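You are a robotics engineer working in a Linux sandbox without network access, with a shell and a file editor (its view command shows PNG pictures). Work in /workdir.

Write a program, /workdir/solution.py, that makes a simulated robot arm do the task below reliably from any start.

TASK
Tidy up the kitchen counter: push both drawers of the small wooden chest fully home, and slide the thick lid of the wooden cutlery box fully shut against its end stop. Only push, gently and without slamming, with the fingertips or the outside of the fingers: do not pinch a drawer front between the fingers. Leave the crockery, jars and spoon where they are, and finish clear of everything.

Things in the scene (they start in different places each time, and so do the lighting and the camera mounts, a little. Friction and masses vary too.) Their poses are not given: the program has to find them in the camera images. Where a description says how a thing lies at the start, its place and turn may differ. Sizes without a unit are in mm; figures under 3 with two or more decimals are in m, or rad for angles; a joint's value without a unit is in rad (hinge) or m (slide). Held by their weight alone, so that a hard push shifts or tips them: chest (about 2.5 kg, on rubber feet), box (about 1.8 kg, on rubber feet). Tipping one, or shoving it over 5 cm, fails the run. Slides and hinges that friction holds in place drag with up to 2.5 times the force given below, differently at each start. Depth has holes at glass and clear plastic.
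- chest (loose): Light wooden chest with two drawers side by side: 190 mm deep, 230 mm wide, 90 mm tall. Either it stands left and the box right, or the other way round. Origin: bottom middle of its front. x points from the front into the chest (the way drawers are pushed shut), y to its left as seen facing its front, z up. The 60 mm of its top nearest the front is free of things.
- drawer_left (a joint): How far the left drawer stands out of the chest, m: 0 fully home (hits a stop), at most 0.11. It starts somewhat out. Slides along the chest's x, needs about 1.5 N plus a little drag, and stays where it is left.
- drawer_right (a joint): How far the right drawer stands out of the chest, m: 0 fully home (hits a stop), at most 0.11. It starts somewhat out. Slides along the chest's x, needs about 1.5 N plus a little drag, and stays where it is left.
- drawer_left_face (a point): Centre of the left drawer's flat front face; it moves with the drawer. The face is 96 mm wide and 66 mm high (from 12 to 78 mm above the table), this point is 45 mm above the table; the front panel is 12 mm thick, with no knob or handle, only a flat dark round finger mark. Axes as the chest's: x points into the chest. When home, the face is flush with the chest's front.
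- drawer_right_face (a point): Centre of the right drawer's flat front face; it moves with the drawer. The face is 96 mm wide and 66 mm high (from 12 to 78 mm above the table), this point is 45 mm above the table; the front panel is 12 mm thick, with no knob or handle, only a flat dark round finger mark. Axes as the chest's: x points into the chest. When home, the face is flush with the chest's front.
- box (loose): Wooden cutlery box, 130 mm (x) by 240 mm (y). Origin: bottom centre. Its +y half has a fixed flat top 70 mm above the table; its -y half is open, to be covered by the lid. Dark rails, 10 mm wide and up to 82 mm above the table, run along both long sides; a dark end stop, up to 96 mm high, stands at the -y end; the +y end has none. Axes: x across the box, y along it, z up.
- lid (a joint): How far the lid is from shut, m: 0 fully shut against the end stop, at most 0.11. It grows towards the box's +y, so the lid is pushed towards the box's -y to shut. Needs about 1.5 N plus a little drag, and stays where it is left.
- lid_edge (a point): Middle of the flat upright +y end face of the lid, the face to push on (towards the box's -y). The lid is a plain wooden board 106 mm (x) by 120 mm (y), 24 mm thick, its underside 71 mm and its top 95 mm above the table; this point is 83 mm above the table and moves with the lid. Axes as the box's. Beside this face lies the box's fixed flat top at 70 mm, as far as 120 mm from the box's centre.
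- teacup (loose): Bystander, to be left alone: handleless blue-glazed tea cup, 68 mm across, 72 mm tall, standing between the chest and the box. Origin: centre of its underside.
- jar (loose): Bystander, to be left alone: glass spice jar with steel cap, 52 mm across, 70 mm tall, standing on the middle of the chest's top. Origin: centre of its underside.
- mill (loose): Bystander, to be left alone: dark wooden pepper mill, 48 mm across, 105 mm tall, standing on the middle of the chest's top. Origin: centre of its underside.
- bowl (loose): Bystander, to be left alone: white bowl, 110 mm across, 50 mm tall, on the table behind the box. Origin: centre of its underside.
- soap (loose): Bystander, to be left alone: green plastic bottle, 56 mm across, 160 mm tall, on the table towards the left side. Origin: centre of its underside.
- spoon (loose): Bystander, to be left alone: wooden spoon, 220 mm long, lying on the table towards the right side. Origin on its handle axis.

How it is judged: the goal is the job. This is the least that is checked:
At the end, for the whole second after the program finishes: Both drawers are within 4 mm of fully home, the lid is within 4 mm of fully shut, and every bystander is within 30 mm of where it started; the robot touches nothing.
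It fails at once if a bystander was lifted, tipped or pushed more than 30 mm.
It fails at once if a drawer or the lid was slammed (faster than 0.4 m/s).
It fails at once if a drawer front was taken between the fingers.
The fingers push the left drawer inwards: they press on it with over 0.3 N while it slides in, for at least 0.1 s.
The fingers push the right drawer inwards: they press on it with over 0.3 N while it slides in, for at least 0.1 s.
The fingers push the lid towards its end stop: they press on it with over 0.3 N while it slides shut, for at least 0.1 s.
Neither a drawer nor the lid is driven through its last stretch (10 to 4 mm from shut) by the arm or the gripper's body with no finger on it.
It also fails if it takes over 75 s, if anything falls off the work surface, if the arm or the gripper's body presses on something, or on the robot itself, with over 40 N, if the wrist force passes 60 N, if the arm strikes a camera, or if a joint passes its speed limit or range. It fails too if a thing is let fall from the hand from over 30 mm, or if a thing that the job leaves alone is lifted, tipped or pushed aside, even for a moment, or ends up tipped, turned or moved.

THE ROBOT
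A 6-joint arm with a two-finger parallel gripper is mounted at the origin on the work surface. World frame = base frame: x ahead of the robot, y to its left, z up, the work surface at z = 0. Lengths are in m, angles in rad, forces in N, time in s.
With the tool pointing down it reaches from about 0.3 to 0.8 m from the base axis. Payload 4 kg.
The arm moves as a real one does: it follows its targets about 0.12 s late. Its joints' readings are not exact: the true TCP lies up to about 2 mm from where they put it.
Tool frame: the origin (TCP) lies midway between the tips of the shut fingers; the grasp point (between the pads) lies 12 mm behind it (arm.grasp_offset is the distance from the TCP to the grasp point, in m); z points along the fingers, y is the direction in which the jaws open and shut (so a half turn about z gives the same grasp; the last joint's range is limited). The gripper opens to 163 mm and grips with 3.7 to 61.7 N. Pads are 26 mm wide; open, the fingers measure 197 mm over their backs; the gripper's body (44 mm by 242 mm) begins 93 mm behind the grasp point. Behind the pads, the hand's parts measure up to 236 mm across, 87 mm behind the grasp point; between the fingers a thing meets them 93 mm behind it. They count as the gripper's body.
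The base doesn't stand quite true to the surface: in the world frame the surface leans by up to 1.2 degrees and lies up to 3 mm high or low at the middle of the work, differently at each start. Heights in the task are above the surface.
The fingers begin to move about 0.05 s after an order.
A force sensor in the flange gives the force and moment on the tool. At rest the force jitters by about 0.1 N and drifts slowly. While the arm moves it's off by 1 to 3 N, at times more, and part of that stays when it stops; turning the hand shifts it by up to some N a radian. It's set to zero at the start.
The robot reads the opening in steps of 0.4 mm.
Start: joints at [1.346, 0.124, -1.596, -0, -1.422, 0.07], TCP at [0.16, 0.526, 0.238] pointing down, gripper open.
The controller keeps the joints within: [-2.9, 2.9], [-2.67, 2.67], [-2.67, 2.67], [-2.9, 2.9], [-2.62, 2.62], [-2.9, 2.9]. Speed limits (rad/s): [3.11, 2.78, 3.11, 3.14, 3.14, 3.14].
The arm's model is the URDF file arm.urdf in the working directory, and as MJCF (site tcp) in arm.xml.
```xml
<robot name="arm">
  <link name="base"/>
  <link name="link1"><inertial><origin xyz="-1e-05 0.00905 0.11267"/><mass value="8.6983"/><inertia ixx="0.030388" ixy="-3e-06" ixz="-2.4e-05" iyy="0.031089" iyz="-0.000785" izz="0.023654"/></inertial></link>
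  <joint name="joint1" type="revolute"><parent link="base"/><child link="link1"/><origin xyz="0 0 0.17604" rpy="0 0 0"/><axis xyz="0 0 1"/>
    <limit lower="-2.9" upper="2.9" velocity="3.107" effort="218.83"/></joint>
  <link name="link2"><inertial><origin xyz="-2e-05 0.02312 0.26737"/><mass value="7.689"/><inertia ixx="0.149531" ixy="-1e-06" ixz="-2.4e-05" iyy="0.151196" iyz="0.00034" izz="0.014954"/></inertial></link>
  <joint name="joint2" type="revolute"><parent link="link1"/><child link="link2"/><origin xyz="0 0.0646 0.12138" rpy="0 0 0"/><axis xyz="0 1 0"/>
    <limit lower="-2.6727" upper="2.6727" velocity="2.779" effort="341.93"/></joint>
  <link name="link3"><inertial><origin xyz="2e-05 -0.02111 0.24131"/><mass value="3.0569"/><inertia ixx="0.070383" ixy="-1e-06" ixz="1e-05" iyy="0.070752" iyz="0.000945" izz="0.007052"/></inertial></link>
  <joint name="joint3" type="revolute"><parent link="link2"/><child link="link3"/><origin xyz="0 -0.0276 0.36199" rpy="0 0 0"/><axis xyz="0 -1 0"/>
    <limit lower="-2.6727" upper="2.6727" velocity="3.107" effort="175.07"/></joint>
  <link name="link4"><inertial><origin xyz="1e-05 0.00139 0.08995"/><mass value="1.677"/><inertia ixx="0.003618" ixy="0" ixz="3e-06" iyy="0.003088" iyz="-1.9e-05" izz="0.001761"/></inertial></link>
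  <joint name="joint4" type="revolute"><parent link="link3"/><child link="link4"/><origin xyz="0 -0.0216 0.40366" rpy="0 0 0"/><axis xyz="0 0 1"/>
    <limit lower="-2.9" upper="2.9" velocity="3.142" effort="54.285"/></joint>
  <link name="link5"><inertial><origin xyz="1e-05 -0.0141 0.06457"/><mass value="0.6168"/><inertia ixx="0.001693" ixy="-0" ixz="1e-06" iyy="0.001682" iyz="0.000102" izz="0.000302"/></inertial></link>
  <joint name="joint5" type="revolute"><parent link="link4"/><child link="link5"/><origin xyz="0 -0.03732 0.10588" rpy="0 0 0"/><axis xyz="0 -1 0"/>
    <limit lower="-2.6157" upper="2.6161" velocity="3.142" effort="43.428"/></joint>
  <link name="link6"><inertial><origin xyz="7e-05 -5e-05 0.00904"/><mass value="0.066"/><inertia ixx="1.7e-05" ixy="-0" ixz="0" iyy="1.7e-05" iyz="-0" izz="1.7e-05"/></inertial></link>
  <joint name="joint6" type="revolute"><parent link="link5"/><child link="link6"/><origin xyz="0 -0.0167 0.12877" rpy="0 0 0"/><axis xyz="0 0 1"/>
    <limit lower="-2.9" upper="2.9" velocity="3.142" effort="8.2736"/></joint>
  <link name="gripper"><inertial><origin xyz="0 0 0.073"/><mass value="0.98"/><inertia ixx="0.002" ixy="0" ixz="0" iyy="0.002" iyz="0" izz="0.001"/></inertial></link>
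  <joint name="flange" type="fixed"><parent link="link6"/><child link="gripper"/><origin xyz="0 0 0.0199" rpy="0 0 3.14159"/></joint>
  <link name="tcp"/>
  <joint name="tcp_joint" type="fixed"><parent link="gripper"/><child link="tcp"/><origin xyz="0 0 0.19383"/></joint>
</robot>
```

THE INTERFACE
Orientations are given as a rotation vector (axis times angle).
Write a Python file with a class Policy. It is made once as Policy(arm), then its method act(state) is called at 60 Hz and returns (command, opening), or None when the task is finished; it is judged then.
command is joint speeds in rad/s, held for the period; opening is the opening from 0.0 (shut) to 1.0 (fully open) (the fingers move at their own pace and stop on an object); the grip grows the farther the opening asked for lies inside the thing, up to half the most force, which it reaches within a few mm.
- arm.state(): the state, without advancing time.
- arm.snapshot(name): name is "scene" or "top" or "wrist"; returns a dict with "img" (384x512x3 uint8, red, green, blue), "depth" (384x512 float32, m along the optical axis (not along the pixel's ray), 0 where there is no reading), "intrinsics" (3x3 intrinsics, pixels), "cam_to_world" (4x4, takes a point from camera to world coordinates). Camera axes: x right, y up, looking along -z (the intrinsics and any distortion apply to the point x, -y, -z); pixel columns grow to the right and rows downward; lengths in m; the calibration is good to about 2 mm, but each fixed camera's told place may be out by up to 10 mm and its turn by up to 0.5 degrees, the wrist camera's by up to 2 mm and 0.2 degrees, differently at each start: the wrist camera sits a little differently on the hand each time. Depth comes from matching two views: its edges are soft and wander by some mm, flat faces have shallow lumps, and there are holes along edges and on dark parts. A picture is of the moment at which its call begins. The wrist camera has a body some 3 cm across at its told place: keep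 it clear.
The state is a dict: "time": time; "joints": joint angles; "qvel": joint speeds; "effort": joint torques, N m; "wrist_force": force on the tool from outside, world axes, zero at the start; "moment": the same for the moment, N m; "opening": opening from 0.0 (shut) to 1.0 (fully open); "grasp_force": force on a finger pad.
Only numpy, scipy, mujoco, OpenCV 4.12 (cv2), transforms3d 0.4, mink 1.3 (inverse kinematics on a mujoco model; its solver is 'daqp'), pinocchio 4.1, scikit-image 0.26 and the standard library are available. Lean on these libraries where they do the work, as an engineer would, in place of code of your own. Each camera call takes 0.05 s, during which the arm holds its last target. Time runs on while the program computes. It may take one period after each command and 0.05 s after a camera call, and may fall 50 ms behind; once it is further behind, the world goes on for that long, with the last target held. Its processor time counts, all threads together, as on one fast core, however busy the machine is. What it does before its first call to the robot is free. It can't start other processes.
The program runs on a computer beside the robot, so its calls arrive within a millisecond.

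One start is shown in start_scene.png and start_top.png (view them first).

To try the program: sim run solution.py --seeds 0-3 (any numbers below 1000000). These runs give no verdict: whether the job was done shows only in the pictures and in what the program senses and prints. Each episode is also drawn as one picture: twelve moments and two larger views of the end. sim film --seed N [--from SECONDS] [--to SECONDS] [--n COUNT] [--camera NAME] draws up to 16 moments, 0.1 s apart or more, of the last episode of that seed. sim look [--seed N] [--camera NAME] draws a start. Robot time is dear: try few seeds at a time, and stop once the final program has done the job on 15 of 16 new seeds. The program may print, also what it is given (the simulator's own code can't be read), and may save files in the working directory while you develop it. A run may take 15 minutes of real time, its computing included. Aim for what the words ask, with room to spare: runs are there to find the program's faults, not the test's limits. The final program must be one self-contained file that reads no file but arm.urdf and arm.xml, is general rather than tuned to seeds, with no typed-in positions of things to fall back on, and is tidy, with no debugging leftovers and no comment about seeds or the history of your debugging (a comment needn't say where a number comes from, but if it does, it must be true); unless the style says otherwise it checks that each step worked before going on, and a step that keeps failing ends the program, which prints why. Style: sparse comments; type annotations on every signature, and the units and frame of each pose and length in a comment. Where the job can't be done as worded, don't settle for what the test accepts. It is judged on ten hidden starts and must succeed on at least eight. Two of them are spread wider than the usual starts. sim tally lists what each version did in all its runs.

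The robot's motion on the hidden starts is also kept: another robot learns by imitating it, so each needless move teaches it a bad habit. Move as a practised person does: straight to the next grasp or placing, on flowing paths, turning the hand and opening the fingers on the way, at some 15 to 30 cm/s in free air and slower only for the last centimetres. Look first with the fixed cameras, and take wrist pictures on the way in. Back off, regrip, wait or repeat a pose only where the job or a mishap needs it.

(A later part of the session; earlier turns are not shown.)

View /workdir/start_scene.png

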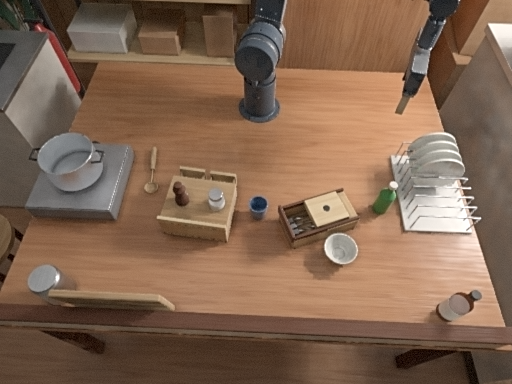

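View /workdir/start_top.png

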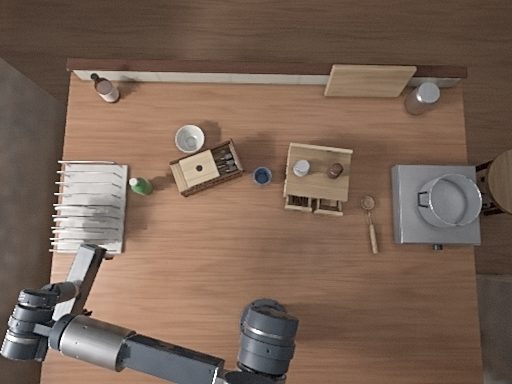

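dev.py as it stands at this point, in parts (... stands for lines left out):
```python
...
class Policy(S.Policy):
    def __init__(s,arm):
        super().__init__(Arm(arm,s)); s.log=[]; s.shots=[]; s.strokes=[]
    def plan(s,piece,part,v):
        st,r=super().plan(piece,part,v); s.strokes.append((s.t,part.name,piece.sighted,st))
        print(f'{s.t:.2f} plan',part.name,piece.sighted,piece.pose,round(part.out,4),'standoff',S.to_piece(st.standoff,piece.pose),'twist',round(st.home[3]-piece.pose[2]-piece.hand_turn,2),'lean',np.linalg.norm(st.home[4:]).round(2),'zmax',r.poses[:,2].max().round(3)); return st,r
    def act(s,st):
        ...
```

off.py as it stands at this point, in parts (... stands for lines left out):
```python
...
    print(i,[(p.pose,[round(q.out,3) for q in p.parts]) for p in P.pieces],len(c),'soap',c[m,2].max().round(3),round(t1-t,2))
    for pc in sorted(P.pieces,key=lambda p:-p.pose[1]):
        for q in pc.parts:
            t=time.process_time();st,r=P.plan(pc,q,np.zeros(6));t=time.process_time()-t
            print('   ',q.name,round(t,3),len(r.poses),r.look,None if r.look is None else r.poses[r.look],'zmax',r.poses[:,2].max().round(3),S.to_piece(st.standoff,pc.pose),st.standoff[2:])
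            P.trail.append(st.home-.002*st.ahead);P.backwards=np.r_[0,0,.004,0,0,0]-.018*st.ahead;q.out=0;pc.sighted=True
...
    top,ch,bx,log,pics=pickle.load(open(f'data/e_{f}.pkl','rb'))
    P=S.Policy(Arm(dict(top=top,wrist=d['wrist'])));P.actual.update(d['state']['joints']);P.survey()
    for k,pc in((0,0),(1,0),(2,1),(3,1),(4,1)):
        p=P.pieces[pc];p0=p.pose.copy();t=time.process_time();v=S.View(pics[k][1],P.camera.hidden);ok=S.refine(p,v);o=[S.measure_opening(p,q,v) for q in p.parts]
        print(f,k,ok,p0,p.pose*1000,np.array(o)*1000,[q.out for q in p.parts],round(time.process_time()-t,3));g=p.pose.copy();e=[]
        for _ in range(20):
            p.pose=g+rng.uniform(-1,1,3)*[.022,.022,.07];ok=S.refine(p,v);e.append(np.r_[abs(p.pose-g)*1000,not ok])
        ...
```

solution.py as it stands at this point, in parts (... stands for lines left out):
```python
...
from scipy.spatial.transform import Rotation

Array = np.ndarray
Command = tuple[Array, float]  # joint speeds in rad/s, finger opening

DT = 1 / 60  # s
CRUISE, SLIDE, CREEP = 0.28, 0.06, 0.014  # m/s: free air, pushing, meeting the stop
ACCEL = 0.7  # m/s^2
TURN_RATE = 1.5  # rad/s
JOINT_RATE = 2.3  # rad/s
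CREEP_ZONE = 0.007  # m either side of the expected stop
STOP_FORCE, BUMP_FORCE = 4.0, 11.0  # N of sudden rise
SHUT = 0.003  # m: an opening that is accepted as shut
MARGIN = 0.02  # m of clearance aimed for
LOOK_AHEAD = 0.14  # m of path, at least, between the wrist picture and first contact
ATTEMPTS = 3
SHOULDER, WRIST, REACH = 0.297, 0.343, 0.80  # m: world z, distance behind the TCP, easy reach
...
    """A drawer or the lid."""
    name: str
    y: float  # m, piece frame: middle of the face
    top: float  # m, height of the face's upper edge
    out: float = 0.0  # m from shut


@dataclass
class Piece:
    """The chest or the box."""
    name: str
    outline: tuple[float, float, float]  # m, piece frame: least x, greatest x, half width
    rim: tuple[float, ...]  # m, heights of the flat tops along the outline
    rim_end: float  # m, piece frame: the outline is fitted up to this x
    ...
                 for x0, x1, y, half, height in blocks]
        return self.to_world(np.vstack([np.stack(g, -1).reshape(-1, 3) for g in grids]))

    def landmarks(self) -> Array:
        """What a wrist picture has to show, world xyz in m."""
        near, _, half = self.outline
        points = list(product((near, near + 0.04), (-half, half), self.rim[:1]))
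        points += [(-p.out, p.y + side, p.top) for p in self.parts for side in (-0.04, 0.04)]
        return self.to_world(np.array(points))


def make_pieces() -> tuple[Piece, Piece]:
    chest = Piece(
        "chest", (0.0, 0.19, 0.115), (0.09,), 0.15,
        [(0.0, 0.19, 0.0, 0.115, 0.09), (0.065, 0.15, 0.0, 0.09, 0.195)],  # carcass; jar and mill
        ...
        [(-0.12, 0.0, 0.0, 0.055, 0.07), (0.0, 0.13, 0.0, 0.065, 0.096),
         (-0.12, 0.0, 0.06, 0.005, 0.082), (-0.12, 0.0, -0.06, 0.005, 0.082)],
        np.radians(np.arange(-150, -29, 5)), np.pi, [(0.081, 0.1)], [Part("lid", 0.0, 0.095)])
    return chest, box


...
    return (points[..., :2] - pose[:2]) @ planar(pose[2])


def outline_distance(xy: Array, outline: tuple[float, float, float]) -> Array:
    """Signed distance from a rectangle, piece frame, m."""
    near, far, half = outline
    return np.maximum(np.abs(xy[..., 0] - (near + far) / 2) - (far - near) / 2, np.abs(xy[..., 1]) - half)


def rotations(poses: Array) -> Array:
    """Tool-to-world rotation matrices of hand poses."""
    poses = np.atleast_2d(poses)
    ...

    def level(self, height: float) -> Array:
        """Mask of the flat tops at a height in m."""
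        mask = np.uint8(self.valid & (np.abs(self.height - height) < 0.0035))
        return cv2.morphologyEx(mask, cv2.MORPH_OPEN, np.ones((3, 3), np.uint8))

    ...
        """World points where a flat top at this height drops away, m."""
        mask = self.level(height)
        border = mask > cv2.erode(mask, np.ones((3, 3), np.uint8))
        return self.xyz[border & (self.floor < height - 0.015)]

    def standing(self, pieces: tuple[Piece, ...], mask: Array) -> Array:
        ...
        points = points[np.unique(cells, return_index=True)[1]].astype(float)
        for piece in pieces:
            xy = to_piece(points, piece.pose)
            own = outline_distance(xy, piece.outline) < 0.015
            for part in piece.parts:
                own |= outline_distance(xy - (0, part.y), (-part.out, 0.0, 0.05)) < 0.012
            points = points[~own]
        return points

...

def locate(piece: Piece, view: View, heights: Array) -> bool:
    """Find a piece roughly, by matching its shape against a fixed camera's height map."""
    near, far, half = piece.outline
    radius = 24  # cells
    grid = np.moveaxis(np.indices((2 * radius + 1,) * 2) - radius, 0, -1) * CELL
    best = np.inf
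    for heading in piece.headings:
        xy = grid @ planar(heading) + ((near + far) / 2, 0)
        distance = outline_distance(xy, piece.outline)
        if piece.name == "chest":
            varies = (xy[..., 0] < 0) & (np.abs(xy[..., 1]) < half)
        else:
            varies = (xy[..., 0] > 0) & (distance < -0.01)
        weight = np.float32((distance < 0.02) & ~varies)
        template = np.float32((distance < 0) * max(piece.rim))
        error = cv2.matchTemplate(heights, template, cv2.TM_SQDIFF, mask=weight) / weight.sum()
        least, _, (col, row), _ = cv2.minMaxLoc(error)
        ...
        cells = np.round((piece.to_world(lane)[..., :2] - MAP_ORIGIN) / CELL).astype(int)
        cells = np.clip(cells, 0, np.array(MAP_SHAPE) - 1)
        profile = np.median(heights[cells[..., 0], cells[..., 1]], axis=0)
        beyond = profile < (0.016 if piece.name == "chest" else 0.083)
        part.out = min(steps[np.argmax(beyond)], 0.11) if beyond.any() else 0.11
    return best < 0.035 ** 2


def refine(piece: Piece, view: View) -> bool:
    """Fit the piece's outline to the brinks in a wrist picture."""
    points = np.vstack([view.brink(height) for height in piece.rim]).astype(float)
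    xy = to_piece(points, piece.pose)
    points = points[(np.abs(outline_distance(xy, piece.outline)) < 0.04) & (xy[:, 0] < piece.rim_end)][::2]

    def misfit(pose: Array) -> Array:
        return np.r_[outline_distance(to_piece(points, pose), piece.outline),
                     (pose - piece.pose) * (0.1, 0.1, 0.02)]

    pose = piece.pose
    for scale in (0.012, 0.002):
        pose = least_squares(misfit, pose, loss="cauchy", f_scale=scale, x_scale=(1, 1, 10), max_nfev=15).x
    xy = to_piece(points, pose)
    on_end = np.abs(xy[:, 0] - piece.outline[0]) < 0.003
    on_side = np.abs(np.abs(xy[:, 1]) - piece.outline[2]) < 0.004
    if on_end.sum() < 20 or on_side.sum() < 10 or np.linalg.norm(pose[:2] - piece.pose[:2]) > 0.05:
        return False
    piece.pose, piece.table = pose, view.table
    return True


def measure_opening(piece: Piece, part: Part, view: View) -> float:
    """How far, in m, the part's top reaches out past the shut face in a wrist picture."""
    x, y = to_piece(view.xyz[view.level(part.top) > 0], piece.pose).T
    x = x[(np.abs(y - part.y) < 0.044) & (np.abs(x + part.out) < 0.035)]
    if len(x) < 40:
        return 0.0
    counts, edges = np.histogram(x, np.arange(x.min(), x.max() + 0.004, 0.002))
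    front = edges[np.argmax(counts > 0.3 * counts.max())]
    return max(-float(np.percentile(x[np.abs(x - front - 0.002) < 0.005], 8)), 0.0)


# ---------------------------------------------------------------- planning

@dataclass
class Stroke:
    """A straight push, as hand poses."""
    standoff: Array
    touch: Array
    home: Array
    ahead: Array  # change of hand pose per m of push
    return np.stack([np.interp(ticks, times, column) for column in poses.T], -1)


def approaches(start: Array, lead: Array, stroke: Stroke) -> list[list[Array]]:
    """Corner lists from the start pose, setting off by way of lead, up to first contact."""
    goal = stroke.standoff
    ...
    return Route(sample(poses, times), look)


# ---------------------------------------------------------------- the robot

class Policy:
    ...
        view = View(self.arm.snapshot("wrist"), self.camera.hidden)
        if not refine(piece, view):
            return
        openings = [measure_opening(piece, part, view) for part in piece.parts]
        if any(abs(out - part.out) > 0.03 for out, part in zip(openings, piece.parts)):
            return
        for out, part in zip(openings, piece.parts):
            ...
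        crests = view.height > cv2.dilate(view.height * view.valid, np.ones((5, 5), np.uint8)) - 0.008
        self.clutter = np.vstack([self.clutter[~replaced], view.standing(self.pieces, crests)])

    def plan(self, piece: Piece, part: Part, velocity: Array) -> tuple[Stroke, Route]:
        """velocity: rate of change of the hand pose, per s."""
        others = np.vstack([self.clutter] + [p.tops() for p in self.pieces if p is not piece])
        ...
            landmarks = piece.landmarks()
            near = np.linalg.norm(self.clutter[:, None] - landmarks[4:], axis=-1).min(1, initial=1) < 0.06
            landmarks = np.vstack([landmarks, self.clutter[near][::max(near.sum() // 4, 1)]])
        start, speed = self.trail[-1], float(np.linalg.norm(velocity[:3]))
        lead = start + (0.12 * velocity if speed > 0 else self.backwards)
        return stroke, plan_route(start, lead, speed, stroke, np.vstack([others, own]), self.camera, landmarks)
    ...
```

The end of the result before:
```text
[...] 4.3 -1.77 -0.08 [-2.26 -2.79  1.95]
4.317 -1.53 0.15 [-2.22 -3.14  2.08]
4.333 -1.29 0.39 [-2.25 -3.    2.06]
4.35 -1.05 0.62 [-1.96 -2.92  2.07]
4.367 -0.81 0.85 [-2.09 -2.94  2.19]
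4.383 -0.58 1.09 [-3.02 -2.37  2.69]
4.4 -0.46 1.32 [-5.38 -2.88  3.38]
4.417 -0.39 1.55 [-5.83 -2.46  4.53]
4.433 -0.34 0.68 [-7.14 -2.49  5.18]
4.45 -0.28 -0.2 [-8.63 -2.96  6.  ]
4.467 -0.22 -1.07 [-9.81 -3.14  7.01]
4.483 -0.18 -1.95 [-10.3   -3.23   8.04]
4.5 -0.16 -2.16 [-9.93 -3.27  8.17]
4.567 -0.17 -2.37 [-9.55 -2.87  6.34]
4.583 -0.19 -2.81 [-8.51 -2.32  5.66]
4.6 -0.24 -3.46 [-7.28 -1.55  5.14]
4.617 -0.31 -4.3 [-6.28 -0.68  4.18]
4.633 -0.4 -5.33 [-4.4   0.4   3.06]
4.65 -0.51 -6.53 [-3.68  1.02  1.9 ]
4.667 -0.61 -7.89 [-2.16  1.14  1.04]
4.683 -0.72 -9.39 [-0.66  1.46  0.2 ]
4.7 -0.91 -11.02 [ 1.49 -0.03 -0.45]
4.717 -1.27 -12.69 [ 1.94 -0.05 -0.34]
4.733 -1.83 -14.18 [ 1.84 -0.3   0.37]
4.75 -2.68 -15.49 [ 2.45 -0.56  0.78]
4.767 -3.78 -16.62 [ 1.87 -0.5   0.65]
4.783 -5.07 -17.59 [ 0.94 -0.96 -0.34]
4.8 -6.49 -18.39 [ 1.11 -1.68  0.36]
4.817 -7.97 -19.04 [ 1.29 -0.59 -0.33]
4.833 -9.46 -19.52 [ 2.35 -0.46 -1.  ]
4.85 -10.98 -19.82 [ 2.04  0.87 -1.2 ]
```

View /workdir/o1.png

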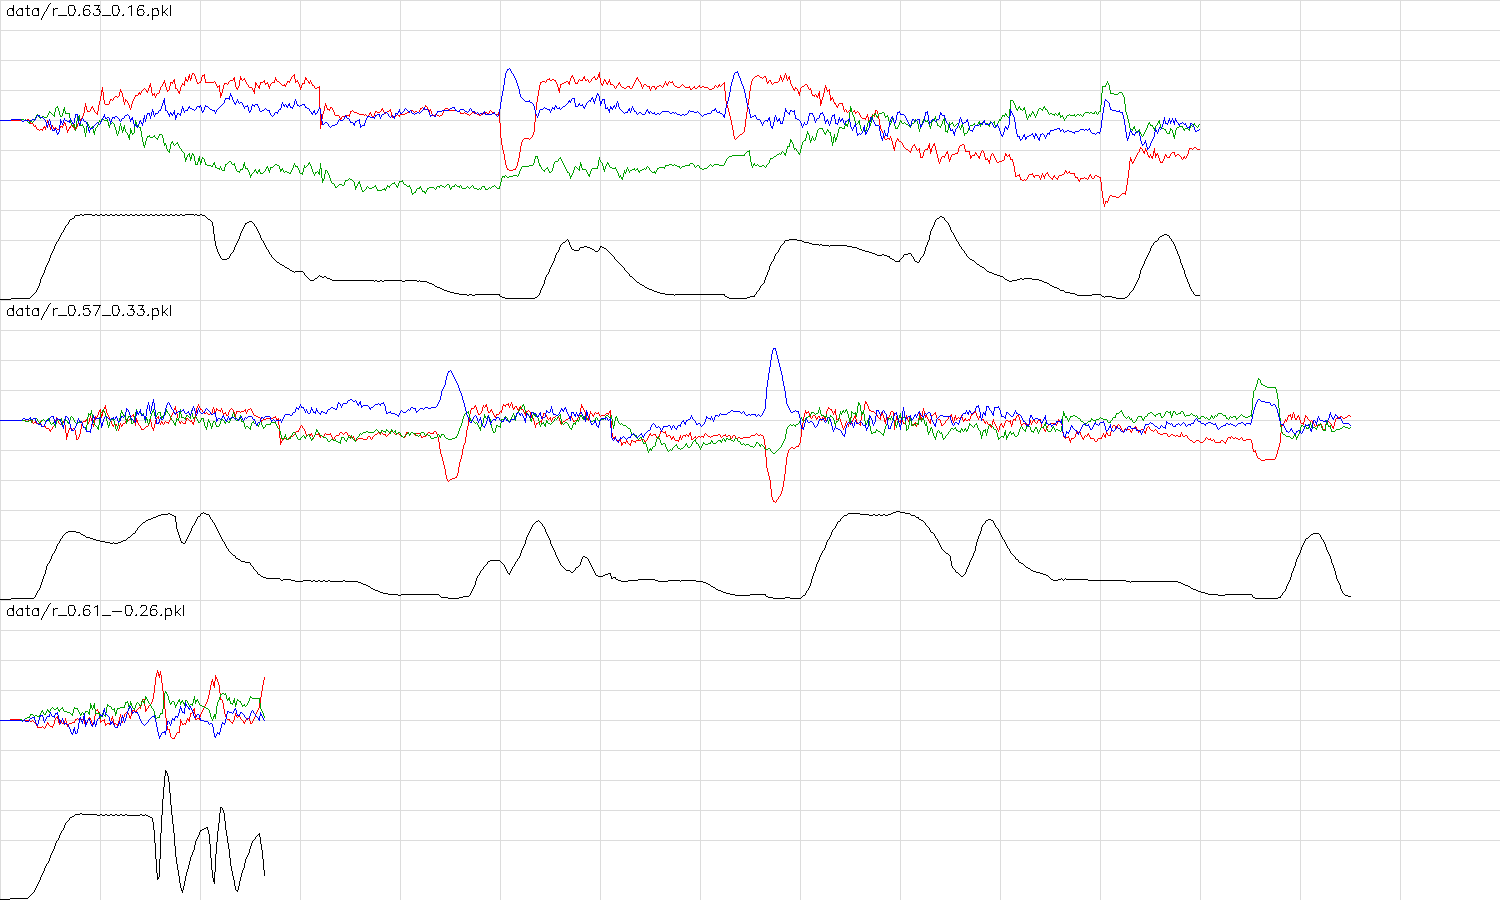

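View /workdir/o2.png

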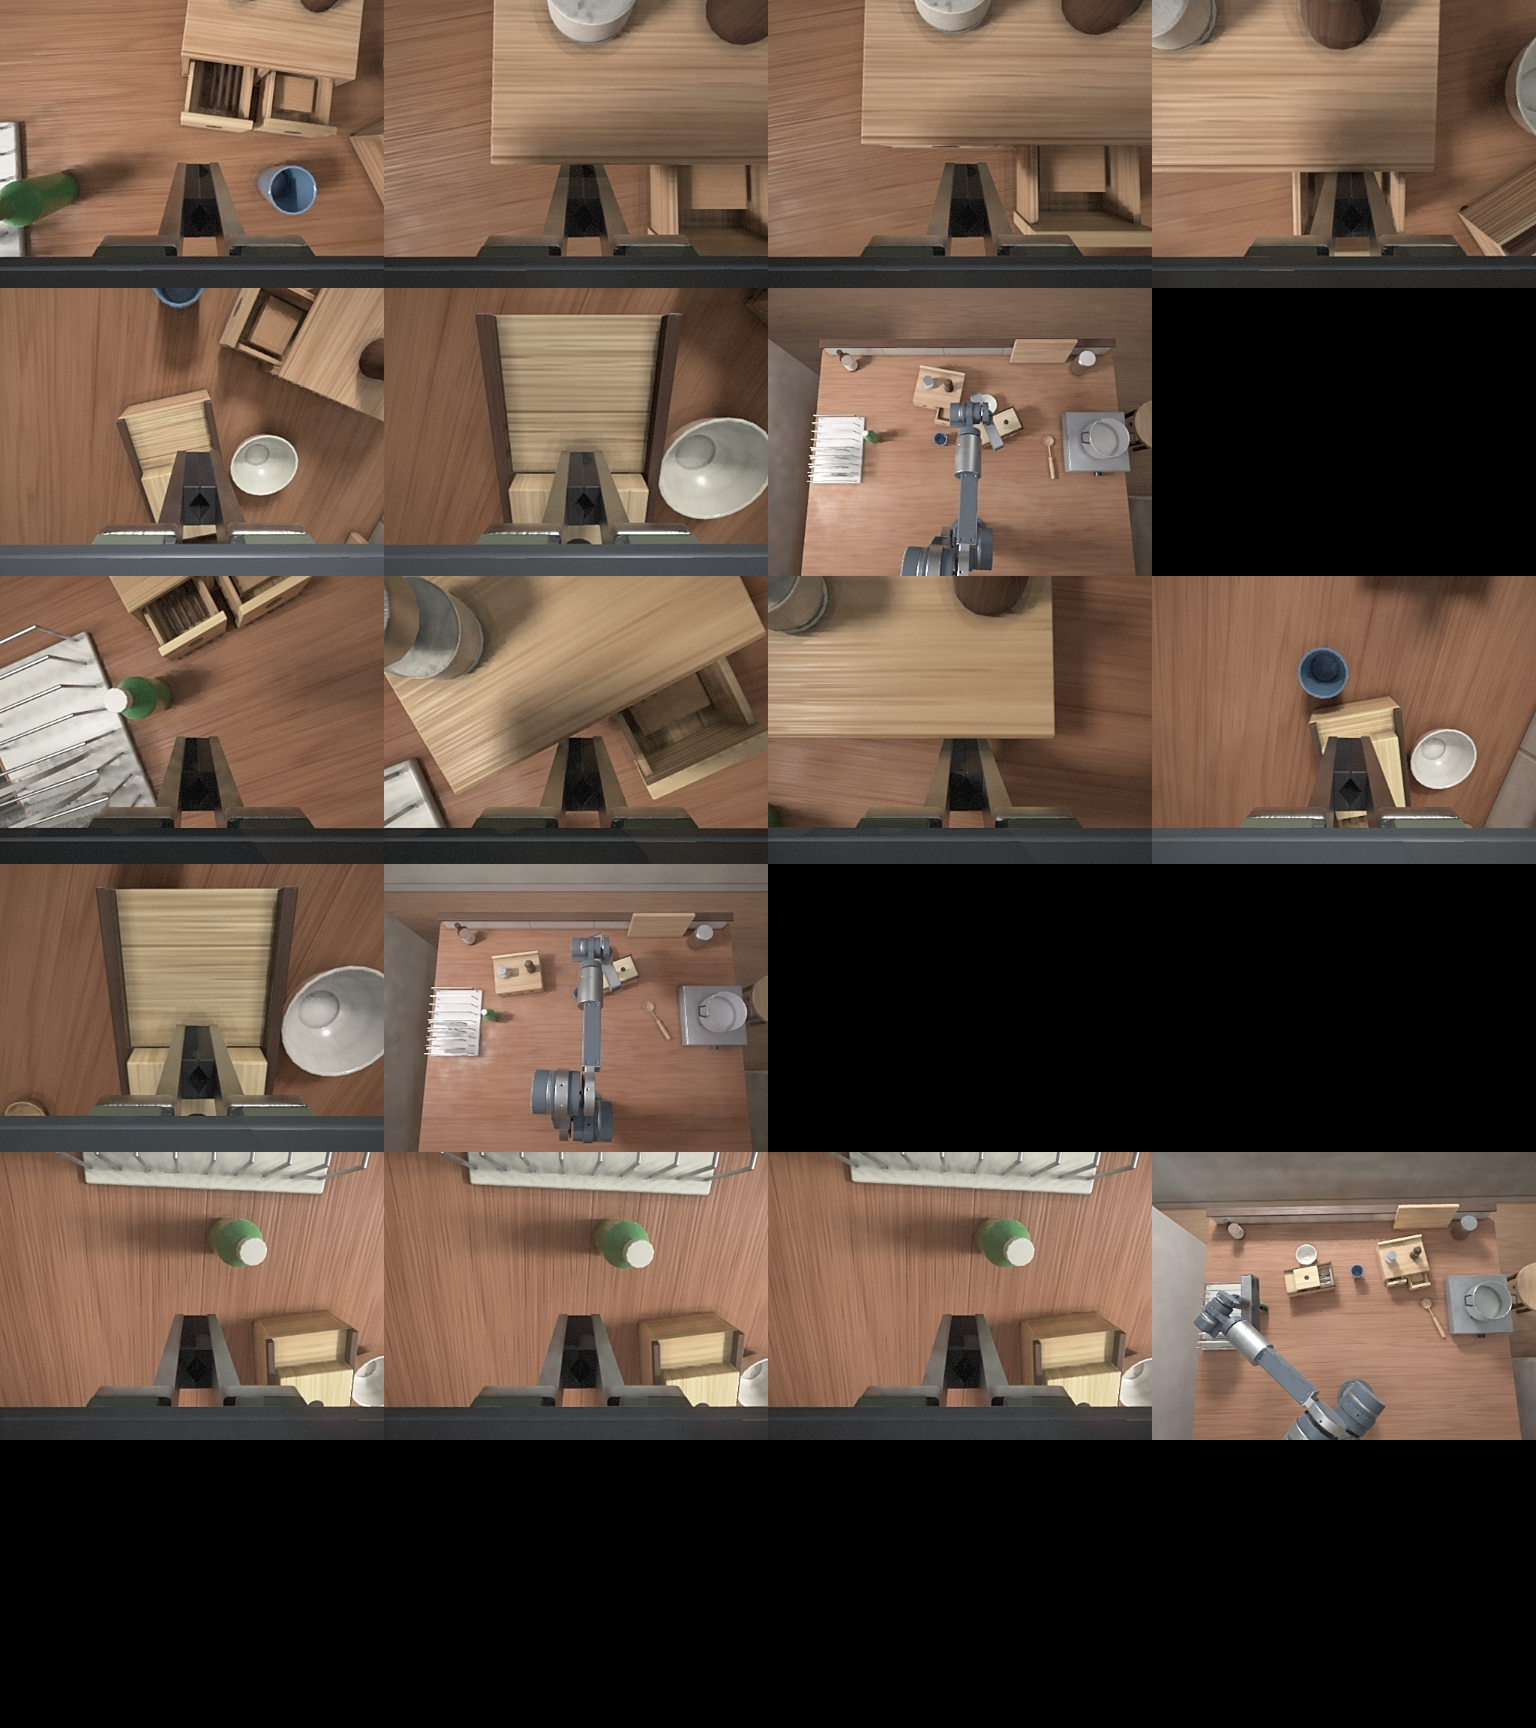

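```bash
cd /workdir; cat > edit1.py <<'E'
s=open('solution.py').read()
def R(a,b):
    global s
    assert s.count(a)==1,a
    s=s.replace(a,b)
def between(a,b,new):
    global s
    i=s.index(a);j=s.index(b,i) if b else len(s);s=s[:i]+new+s[j:]
R("0.28, 0.06, 0.014","0.28, 0.06, 0.009")
R("CREEP_ZONE = 0.007  # m either side of the expected stop","STOP_ZONE = 0.007  # m either side of the expected stop\nLAG = 0.12  # s by which the arm trails its target")
R("4.0, 11.0","3.0, 13.0")
R("LOOK_AHEAD = 0.14","LOOK_AHEAD = 0.15")
R("Command = tuple[Array, float]  # joint speeds in rad/s, finger opening","Command = tuple[Array, float]  # joint speeds in rad/s, finger opening\nBlock = tuple[float, float, float, float, float]  # m, piece frame: least x, greatest x, y, half width, height")
R("""    top: float  # m, height of the face's upper edge
""","""    top: float  # m, height of the face's upper edge
    floor: float  # m, height of the surface that it slides over
""")
between("    outline: tuple[float, float, float]  # m, piece","    headings:","""    outline: Block
    rim: list[Block]  # flat tops whose edges give the pose
    rest: list[Block]  # what else stands in the hand's way
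""")
between("    def tops(","    def landmarks",'''    def tops(self) -> Array:
        """Points on the upper faces, world xyz in m."""
        grids = [np.meshgrid(span(x0, x1), span(y - half, y + half), [height])
                 for x0, x1, y, half, height in self.rim + self.rest + [p.block for p in self.parts]]
        return self.to_world(np.vstack([np.stack(g, -1).reshape(-1, 3) for g in grids]))

''')
R("""    out: float = 0.0  # m from shut
""","""    out: float = 0.0  # m from shut

    @property
    def block(self) -> Block:
        return -self.out, 0.01, self.y, 0.05, self.top
""")
R("""        near, _, half = self.outline
        points = list(product((near, near + 0.04), (-half, half), self.rim[:1]))""","""        near, _, _, half, height = self.outline
        points = list(product((near, near + 0.045), (-half, half), [height]))""")
between("    chest = Piece(","    return chest, box",'''    carcass = (0.0, 0.19, 0.0, 0.115, 0.09)
    jar_and_mill = (0.065, 0.15, 0.0, 0.09, 0.195)
    chest = Piece("chest", carcass, [carcass], [jar_and_mill], np.radians(np.arange(-45, 46, 5)),
                  0.0, [(0.058, 0.3), (0.065, 0.16)],
                  [Part("left drawer", 0.056, 0.078, 0.0), Part("right drawer", -0.056, 0.078, 0.0)])
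    fixed_top = (-0.12, 0.0, 0.0, 0.055, 0.07)
    rails = [(-0.12, 0.12, y, 0.005, 0.082) for y in (-0.06, 0.06)]
    shut_lid_and_stop = (0.0, 0.13, 0.0, 0.055, 0.096)
    box = Piece("box", (-0.12, 0.12, 0.0, 0.065, 0.082), [fixed_top, *rails], [shut_lid_and_stop],
                np.radians(np.arange(-150, -29, 5)), np.pi, [(0.081, 0.1)], [Part("lid", 0.0, 0.095, 0.07)])
''')
between("def outline_distance","def rotations",'''def edge_distance(xy: Array, block: Block) -> Array:
    """Signed distance from a block's outline, piece frame, m."""
    near, far, y, half, _ = block
    return np.maximum(np.maximum(near - xy[..., 0], xy[..., 0] - far), np.abs(xy[..., 1] - y) - half)


''')
R("< 0.0035))","< 0.003))")
R("height - 0.015)]","height - 0.007)]")
between("            own = outline_distance","            points = points[~own]","""            blocks = [piece.outline] + [part.block for part in piece.parts]
            own = np.min([edge_distance(xy, block) for block in blocks], axis=0) < 0.015
""")
R("    near, far, half = piece.outline\n    radius","    near, far, _, half, height = piece.outline\n    radius")
R("distance = outline_distance(xy, piece.outline)","distance = edge_distance(xy, piece.outline)")
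R("* max(piece.rim))","* height)")
R('beyond = profile < (0.016 if piece.name == "chest" else 0.083)','beyond = profile < part.floor + 0.014')
between("def refine(","# ---------------------------------------------------------------- planning",'''def refine(piece: Piece, view: View) -> bool:
    """Fit the edges of the piece's flat tops to the brinks in a wrist picture."""
    groups = []
    for height in sorted({block[4] for block in piece.rim}):
        points = view.brink(height).astype(float)
        points = points[edge_distance(to_piece(points, piece.pose), piece.outline) < 0.04]
        groups.append((points[::2], [block for block in piece.rim if block[4] == height]))

    def misfit(pose: Array) -> Array:
        errors = [np.min([edge_distance(to_piece(points, pose), block) for block in blocks], axis=0)
                  for points, blocks in groups]
        return np.concatenate(errors + [(pose - piece.pose) * (0.1, 0.1, 0.02)])

    pose = piece.pose
    for scale in (0.012, 0.002):
        pose = least_squares(misfit, pose, loss="cauchy", f_scale=scale, x_scale=(1, 1, 10), max_nfev=15).x
    x, y = to_piece(np.vstack([points for points, _ in groups]), pose).T
    on_end = np.abs(x - piece.outline[0]) < 0.003
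    on_side = np.abs(np.abs(y) - piece.outline[3]) < 0.004
    if on_end.sum() < 20 or on_side.sum() < 10 or np.linalg.norm(pose[:2] - piece.pose[:2]) > 0.05:
        return False
    piece.pose, piece.table = pose, view.table
    return True


def measure_opening(piece: Piece, part: Part, view: View, most: float) -> float | None:
    """How far the part stands out in a wrist picture, up to most, in m; None if its face is out of sight."""
    x, y = to_piece(view.xyz[view.level(part.top) > 0], piece.pose).T
    x = x[(np.abs(y - part.y) < 0.044) & (x > -most) & (x < 0.03)]
    if len(x) < 40:  # a shut drawer hides under the chest's top; an open one shows its sides
        raised = view.valid & (view.height > part.floor + 0.015) & (view.height < part.top)
        lane = (-0.03, -0.008, part.y, 0.046, 0.0)
        return None if (edge_distance(to_piece(view.xyz[raised], piece.pose), lane) < 0).sum() > 60 else 0.0
    x.sort()
    behind = np.searchsorted(x, x + 0.01) - np.arange(len(x))
    dense = x[np.argmax(behind > 0.5 * behind.max())]
    return max(-float(np.percentile(x[(x >= dense) & (x < dense + 0.013)], 4)), 0.0)


''')
between("def approaches(","# ---------------------------------------------------------------- the robot",'''def approaches(start: Array, onset: Array, stroke: Stroke) -> list[list[Array]]:
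    """Corner lists from the start pose, setting off along onset (a pose change), to first contact."""
    goal, lists = stroke.standoff, []
    for head in [[start, start + onset], [start, start + 2.2 * onset]] if onset.any() else [[start]]:
        lead = head[-1]
        distance = max(np.linalg.norm(goal[:2] - lead[:2]), 1e-3)
        middles = [[]]
        for rise, slant in product((0.04, 0.07, 0.11, 0.15, 0.2), (0.0, 0.05, 0.11)):
            share = min(slant / distance, 0.4)
            over, lift = goal.copy(), lead + (goal - lead) * share / 2
            over[:2] += (lead - goal)[:2] * share
            over[2] = lift[2] = goal[2] + rise
            middles.append([over])
            if lift[2] > lead[2] + 0.02:
                middles.append([lift, over])
        lists += [head + middle + [goal, stroke.touch] for middle in middles]
    if abs(start[2] - goal[2]) < 0.02:  # round the face of a neighbour, at the same height
        for extra in (0.0, 0.02):
            wide = goal - extra * stroke.ahead
            lists.append([start, start + stroke.ahead * ((wide - start) @ stroke.ahead), wide, stroke.touch])
    return lists


def approach_speed(to_go: Array) -> Array:
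    """Speed limit in m/s, given the m of path left before first contact."""
    return np.clip(SLIDE + 3 * (to_go - 0.005), SLIDE, CRUISE)


def plan_route(start: Array, onset: Array, speed: float, stroke: Stroke, obstacles: Array,
               camera: WristCamera, landmarks: Array | None) -> Route:
    """The quickest clear way into the stroke and on through it, passing a view of the landmarks."""
    paths = []
    for corners in approaches(start, onset, stroke):
        poses, along = spline(corners, 32)
        paths.append((schedule(poses, approach_speed(along[-1] - along), speed)[-1], poses, along, corners))
    margin = MARGIN if landmarks is None else 1.5 * MARGIN
    least = np.inf  # s, penalties included
    for cost, poses, along, corners in sorted(paths, key=lambda path: path[0]):
        look = None
        if landmarks is not None and cost < least:
            latest = along[-1] - LOOK_AHEAD
            early = np.linspace(0.04, max(latest, 0.04), 24)
            views = np.stack([np.interp(early, along, column) for column in poses.T], -1)
            poor = 6 * (1 - camera.sees(landmarks, views).mean(1)) + 2 * (early[-1] - early)
            cost, look = cost + poor.min() + 50 * (early[-1] - latest), early[poor.argmin()]
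        if cost >= least:
            continue
        from_ends = np.linalg.norm(poses[:, None, :3] - poses[[0, -1], :3], axis=-1).min(1)
        free = clearance(poses, obstacles)
        hits = ((free == 0) & (from_ends > 0.02)).any()
        cost += 150 * np.maximum(np.minimum(0.25 * from_ends, margin) - free, 0).max() + 10 * hits
        if cost < least:
            least, best, best_look, blocked = cost, corners, look, hits
    if blocked and landmarks is None:
        raise Failure("there is no clear way for the hand")

    poses, along = spline(best, 300)
    travel = (stroke.home - stroke.touch) @ stroke.ahead
    push = np.linspace(0, travel + STOP_ZONE, 200)[1:]
    poses = np.vstack([poses, stroke.touch + push[:, None] * stroke.ahead])
    to_go = np.r_[along[-1] - along, -push]
    limit = np.minimum(approach_speed(to_go), CREEP + 6 * np.maximum(to_go + travel - 0.003, 0))
    times = schedule(poses, limit, speed)
    look = None if best_look is None else int((np.interp(best_look, along, times[:len(along)]) + LAG) / DT)
    return Route(sample(poses, times), look)


''')
R("""        openings = [measure_opening(piece, part, view) for part in piece.parts]
        if any(abs(out - part.out) > 0.03 for out, part in zip(openings, piece.parts)):""","""        openings = [measure_opening(piece, part, view, 0.118) for part in piece.parts]
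        if None in openings:""")
between("    def plan(self","        others =",'''    def plan(self, piece: Piece, part: Part, onset: Array, speed: float) -> tuple[Stroke, Route]:
        """Plan on from the latest pose, which the hand leaves along onset at speed (m/s)."""
''')
between("        start, speed = self.trail[-1]",None,'''        obstacles = np.vstack([others, own])
        return stroke, plan_route(self.trail[-1], onset, speed, stroke, obstacles, self.camera, landmarks)

    def force_rise(self) -> Array:
        """Recent change of the wrist force, world axes, N: the sensor's offset cancels."""
        if len(self.forces) < self.forces.maxlen:
            return np.zeros(3)
        forces = np.array(self.forces)
        return forces[-2:].mean(0) - np.median(forces[-20:-6], axis=0)

    def push(self, piece: Piece, part: Part, stop_force: float) -> Generator[Command, None, str | None]:
        """Go to the part and push it to its stop; returns what went wrong, if anything."""
        stroke, route = self.plan(piece, part, self.backwards, SLIDE if self.backwards.any() else 0.0)
        for _ in range(ATTEMPTS):
            if piece.sighted:
                break
            for pose in route.poses[:route.look + 1]:
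                yield self.steer(pose)
                if np.linalg.norm(self.force_rise()) > BUMP_FORCE:
                    return "the hand bumped into something"
            self.sight(piece)
            yield self.steer(route.poses[route.look + 1])
            velocity = (self.trail[-1] - self.trail[-2]) / DT
            stroke, route = self.plan(piece, part, 0.1 * velocity, float(np.linalg.norm(velocity[:3])))
        if not piece.sighted:
            raise Failure(f"the wrist camera could not make out the {piece.name}")
        self.backwards = np.r_[0, 0, 0.003, 0, 0, 0] - 0.016 * stroke.ahead
        for pose in np.vstack([route.poses, [route.poses[-1]] * 10]):
            yield self.steer(pose)
            rise, to_go = self.force_rise(), np.linalg.norm(stroke.home[:3] - self.tool()[:3, 3])
            if to_go < STOP_ZONE and -rise @ stroke.ahead[:3] > stop_force:
                return None
            if np.linalg.norm(rise) > BUMP_FORCE:
                return "the hand met resistance too early"
        return "no stop was felt"

    def ease_off(self) -> Generator[Command, None, None]:
        """Take the pressure off by going back the way the hand came, 6 mm at least."""
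        back = self.trail[0] - self.trail[-1]
        back *= max(1.0, 0.006 / max(np.linalg.norm(back[:3]), 1e-4))
        for pose in self.trail[-1] + np.linspace(0, back, 6)[1:]:
            yield self.steer(pose)
        self.forces.clear()

    def inspect(self, piece: Piece, part: Part) -> str | None:
        """Check in a wrist picture that the part is shut; returns what is wrong, if anything."""
        view = View(self.arm.snapshot("wrist"), self.camera.hidden)
        out = measure_opening(piece, part, view, 0.035) if refine(piece, view) else None
        if out is None:
            return "the wrist picture does not show it shut"
        part.out = out
        return None if out <= SHUT else f"it is still {1000 * out:.1f} mm open"

    def shut(self, piece: Piece, part: Part) -> Generator[Command, None, None]:
        for attempt in range(ATTEMPTS):
            trouble = yield from self.push(piece, part, STOP_FORCE * (1 + attempt))
            yield from self.ease_off()
            trouble = trouble or self.inspect(piece, part)
            if trouble is None:
                print(f"The {part.name} is at its stop, seen {1000 * part.out:.1f} mm from shut.")
                return
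            print(f"The {part.name} is not shut yet: {trouble}.")
            piece.sighted = False
        raise Failure(f"the {part.name} would not shut in {ATTEMPTS} attempts")

    def withdraw(self) -> Generator[Command, None, None]:
        if not self.backwards.any():
            return
        start = self.trail[-1]
        clear = start + 1.5 * self.backwards + (0, 0, 0.07, 0, 0, 0)
        poses, _ = spline([start, start + self.backwards, clear], 60)
        poses = sample(poses, schedule(poses, np.full(len(poses), CRUISE), SLIDE))
        for pose in np.vstack([poses, [clear] * 8]):
            yield self.steer(pose)
''')
open('solution.py','w').write(s)
E
python edit1.py
sed -i 's/def plan(s,piece,part,v):/def plan(s,piece,part,*v):/; s/plan(piece,part,v)/plan(piece,part,*v)/' dev.py
sed -i 's/P.plan(pc,q,np.zeros(6))/P.plan(pc,q,P.backwards,.06*P.backwards.any())/; s/measure_opening(p,q,v)/measure_opening(p,q,v,.118)/; s/np.array(o)\*1000,\[q.out for q in p.parts\]/o/' off.py
cat >> off.py <<'E'
print('replay')
for f,seq in(('0.63_0.16',[0,0,0,0,1,1]),('0.57_0.33',[0,0,0,1,1]),('0.61_-0.26',[1,1,1])):
    log,shots,_=pickle.load(open(f'data/r_{f}.pkl','rb'))
    P=S.Policy(Arm(dict(top=shots[1][2],wrist=shots[0][2])));P.actual.update(log[0][0]['joints']);P.survey()
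    for (n,t,sh),pc in zip(shots[2:],seq):
        p=P.pieces[pc];p0=p.pose.copy();v=S.View(sh,P.camera.hidden);ok=S.refine(p,v)
        print(f,p.name,ok,p0*1000,p.pose*1000,[[None if (o:=S.measure_opening(p,q,v,m)) is None else round(o*1000,1) for q in p.parts] for m in(.118,.035)]);g=p.pose.copy();e=[]
        for _ in range(20):
            p.pose=g+rng.uniform(-1,1,3)*[.022,.022,.07];ok=S.refine(p,v);e.append(np.r_[abs(p.pose-g)*1000,not ok])
        print('      ',np.max(e,0));p.pose=g
E
OMP_NUM_THREADS=1 OPENBLAS_NUM_THREADS=1 python off.py | sed 's/np.float64//g'
```

```text
0 [(array([ 0.652,  0.168, -0.175]), [(0.095), (0.092)]), (array([ 0.536, -0.135, -1.222]), [(0.047)])] 3911 soap 0.174 0.09
    left drawer 0.012 341 117 [ 0.535  0.248  0.181 -0.161  0.293 -0.052] zmax 0.243 [-0.126  0.056] [ 0.063 -0.175  0.295 -0.052]
    right drawer 0.037 237 None None zmax 0.1 [-0.123 -0.023] [ 0.07  -0.175  0.158 -0.028]
    lid 0.027 269 100 [ 0.521 -0.037  0.189  1.919  0.034 -0.094] zmax 0.232 [-0.079  0.   ] [ 0.083  1.92   0.034 -0.094]
1 [(array([ 0.61 , -0.256,  0.175]), [(0.044), (0.08)]), (array([ 0.599,  0.243, -1.396]), [(0.074)])] 4097 soap 0.163 0.09
    lid 0.009 296 80 [ 0.453  0.401  0.197  1.678  0.015 -0.085] zmax 0.238 [-0.106  0.   ] [ 0.074  1.745  0.017 -0.098]
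    left drawer 0.043 322 155 [ 0.528 -0.213  0.164  0.179  0.295  0.052] zmax 0.249 [-0.074  0.056] [0.049 0.175 0.295 0.052]
    right drawer 0.013 231 None None zmax 0.05 [-0.11  -0.056] [0.049 0.175 0.295 0.052]
2 [(array([ 0.589,  0.301, -0.175]), [(0.074), (0.071)]), (array([ 0.578, -0.198, -1.92 ]), [(0.065)])] 3881 soap 0.18 0.09
    left drawer 0.019 297 96 [ 0.486  0.359  0.194 -0.407  0.156 -0.028] zmax 0.248 [-0.109  0.038] [ 0.076 -0.425  0.158 -0.028]
    right drawer 0.015 220 None None zmax 0.122 [-0.102 -0.056] [ 0.067 -0.175  0.295 -0.052]
    lid 0.049 301 76 [ 0.568  0.082  0.236  0.591  0.115 -0.075] zmax 0.236 [-0.097 -0.   ] [ 0.086  1.222 -0.034 -0.094]
3 [(array([ 0.623, -0.149,  0.   ]), [(0.05), (0.065)]), (array([ 0.655,  0.166, -1.833]), [(0.086)])] 3898 soap 0.169 0.09
    lid 0.008 332 116 [ 0.598  0.321  0.169  1.308 -0.025 -0.092] zmax 0.238 [-0.118 -0.   ] [ 0.092  1.309 -0.026 -0.097]
    left drawer 0.032 273 98 [ 0.543 -0.091  0.187  0.009  0.298 -0.001] zmax 0.221 [-0.081  0.056] [0.066 0.    0.3   0.   ]
    right drawer 0.012 213 None None zmax 0.067 [-0.096 -0.056] [0.066 0.    0.3   0.   ]
4 [(array([ 0.554,  0.154, -0.175]), [(0.074), (0.089)]), (array([ 0.529, -0.226, -1.833]), [(0.08)])] 3988 soap 0.161 0.09
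    left drawer 0.01 302 102 [ 0.441  0.248  0.17  -0.17   0.295 -0.052] zmax 0.242 [-0.104  0.056] [ 0.059 -0.175  0.295 -0.052]
    right drawer 0.013 242 None None zmax 0.06 [-0.119 -0.056] [ 0.06  -0.175  0.295 -0.052]
    lid 0.029 291 56 [ 0.516  0.03   0.19   0.453  0.16  -0.071] zmax 0.192 [-0.112 -0.   ] [ 0.082  1.309 -0.026 -0.097]
5 [(array([ 0.512, -0.252, -0.175]), [(0.101), (0.077)]), (array([ 0.627,  0.236, -2.007]), [(0.065)])] 3954 soap 0.159 0.09
    lid 0.008 302 113 [ 0.593  0.353  0.151  1.138 -0.041 -0.089] zmax 0.238 [-0.097  0.   ] [ 0.079  1.134 -0.042 -0.091]
    left drawer 0.039 383 156 [ 0.394 -0.172  0.165 -0.169  0.294 -0.052] zmax 0.248 [-0.132  0.056] [ 0.048 -0.175  0.295 -0.052]
    right drawer 0.015 229 None None zmax 0.099 [-0.108 -0.056] [ 0.046 -0.175  0.295 -0.052]
6 [(array([ 0.602,  0.09 , -0.087]), [(0.062), (0.047)]), (array([ 0.536, -0.282, -1.571]), [(0.095)])] 3943 soap 0.166 0.11
    left drawer 0.01 309 121 [ 0.495  0.175  0.168 -0.084  0.298 -0.026] zmax 0.241 [-0.092  0.056] [ 0.058 -0.087  0.299 -0.026]
    right drawer 0.011 190 None None zmax 0.058 [-0.077 -0.056] [ 0.058 -0.087  0.299 -0.026]
    lid 0.02 306 84 [ 0.536 -0.153  0.207  1.552  0.003 -0.099] zmax 0.229 [-0.127  0.   ] [ 0.082  1.571  0.    -0.1  ]
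7 [(array([ 0.602, -0.113, -0.087]), [(0.068), (0.065)]), (array([ 0.613,  0.313, -1.484]), [(0.068)])] 3953 soap 0.175 0.1
    lid 0.014 295 87 [ 0.5    0.439  0.234  1.629  0.008 -0.092] zmax 0.256 [-0.1  0. ] [ 0.09   1.658  0.009 -0.1  ]
    left drawer 0.038 299 107 [ 0.516 -0.019  0.174 -0.081  0.298 -0.026] zmax 0.214 [-0.099  0.056] [ 0.059 -0.087  0.299 -0.026]
    right drawer 0.012 213 None None zmax 0.06 [-0.096 -0.056] [ 0.057 -0.087  0.299 -0.026]
0.15 0 False [ 0.652  0.168 -0.175] [ 652.443  168.497 -174.533] [0.10504193361906357, 0.09908447970556448] 0.008
       [21.273 20.522 69.617  1.   ]
0.15 1 True [ 0.652  0.168 -0.175] [ 626.596  163.878 -186.009] [0.08178218754254449, 0.07405678625000038] 0.008
       [0.002 0.007 0.053 0.   ]
0.15 2 True [ 0.536 -0.135 -1.222] [  518.097  -135.636 -1169.712] [0.0] 0.011
       [21.776 20.964 58.992  1.   ]
0.15 3 True [ 0.536 -0.135 -1.222] [  521.81   -132.595 -1139.799] [0.035773075267959475] 0.011
       [15.871 11.126 50.225  1.   ]
0.15 4 True [ 0.536 -0.135 -1.222] [  521.816  -132.152 -1143.606] [0.03537646170422686] 0.01
       [0.015 0.009 0.216 0.   ]
-0.24 0 False [ 0.617 -0.256  0.175] [ 617.443 -256.497  174.533] [0.04480724144646364, 0.0] 0.008
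       [20.943 21.649 69.581  1.   ]
-0.24 1 True [ 0.617 -0.256  0.175] [ 606.35  -274.498  192.439] [0.03218224980834873, 0.07179917008331212] 0.008
       [0.002 0.007 0.063 0.   ]
-0.24 2 False [ 0.599  0.243 -1.396] [  599.      243.    -1396.263] [0.05124831955885016] 0.011
       [19.209 20.761 63.243  1.   ]
-0.24 3 True [ 0.599  0.243 -1.396] [  601.468   226.323 -1378.122] [0.06784700407498932] 0.01
       [0.012 0.004 0.157 0.   ]
-0.24 4 True [ 0.599  0.243 -1.396] [  600.867   226.6   -1386.045] [0.06730034329384353] 0.011
       [16.211  8.096  1.129  1.   ]
replay
0.63_0.16 chest True [ 652.443  168.497 -174.533] [ 626.857  164.389 -180.059] [[81.7, 75.2], [None, None]]
       [0.003 0.006 0.047 0.   ]
0.63_0.16 chest True [ 626.857  164.389 -180.059] [ 626.48   162.964 -181.526] [[0.0, None], [0.0, None]]
       [0.001 0.003 0.043 0.   ]
0.63_0.16 chest True [ 626.48   162.964 -181.526] [ 626.12   162.914 -179.58 ] [[0.0, None], [0.0, None]]
       [0.001 0.003 0.031 0.   ]
0.63_0.16 chest True [ 626.12   162.914 -179.58 ] [ 625.642  164.85  -181.998] [[None, None], [None, None]]
       [0.001 0.003 0.042 0.   ]
0.63_0.16 box True [  536.    -135.   -1221.73] [  521.756  -133.131 -1146.135] [[34.8], [34.6]]
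       [0.014 0.007 0.218 0.   ]
0.63_0.16 box True [  521.756  -133.131 -1146.135] [  520.635  -133.549 -1156.78 ] [[0.3], [0.3]]
       [0.002 0.001 0.03  0.   ]
0.57_0.33 chest True [581.362 353.72   87.266] [567.205 331.562 144.494] [[64.2, 70.5], [None, None]]
       [0.078 0.021 1.026 0.   ]
0.57_0.33 chest True [567.205 331.562 144.494] [567.898 331.375 141.737] [[0.0, 70.1], [0.0, None]]
       [0.001 0.002 0.02  0.   ]
0.57_0.33 chest True [567.898 331.375 141.737] [566.767 332.883 141.77 ] [[0.0, 0.0], [0.0, 0.0]]
       [0.001 0.003 0.036 0.   ]
0.57_0.33 box True [  655.    -128.   -1221.73] [  655.681  -130.378 -1211.501] [[88.3], [34.6]]
       [18.156 39.226 33.573  1.   ]
0.57_0.33 box True [  655.681  -130.378 -1211.501] [  656.389  -129.778 -1202.058] [[0.9], [0.9]]
       [0.002 0.001 0.027 0.   ]
0.61_-0.26 box True [  599.      243.    -1396.263] [  601.134   227.709 -1387.522] [[0.0], [0.0]]
       [0.039 0.01  0.396 0.   ]
0.61_-0.26 box True [  601.134   227.709 -1387.522] [  600.306   227.819 -1394.63 ] [[0.0], [0.0]]
       [11.52  21.806 65.392  1.   ]
0.61_-0.26 box True [  600.306   227.819 -1394.63 ] [  600.591   227.832 -1390.734] [[0.0], [0.0]]
       [19.687 13.956 46.851  1.   ]
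```

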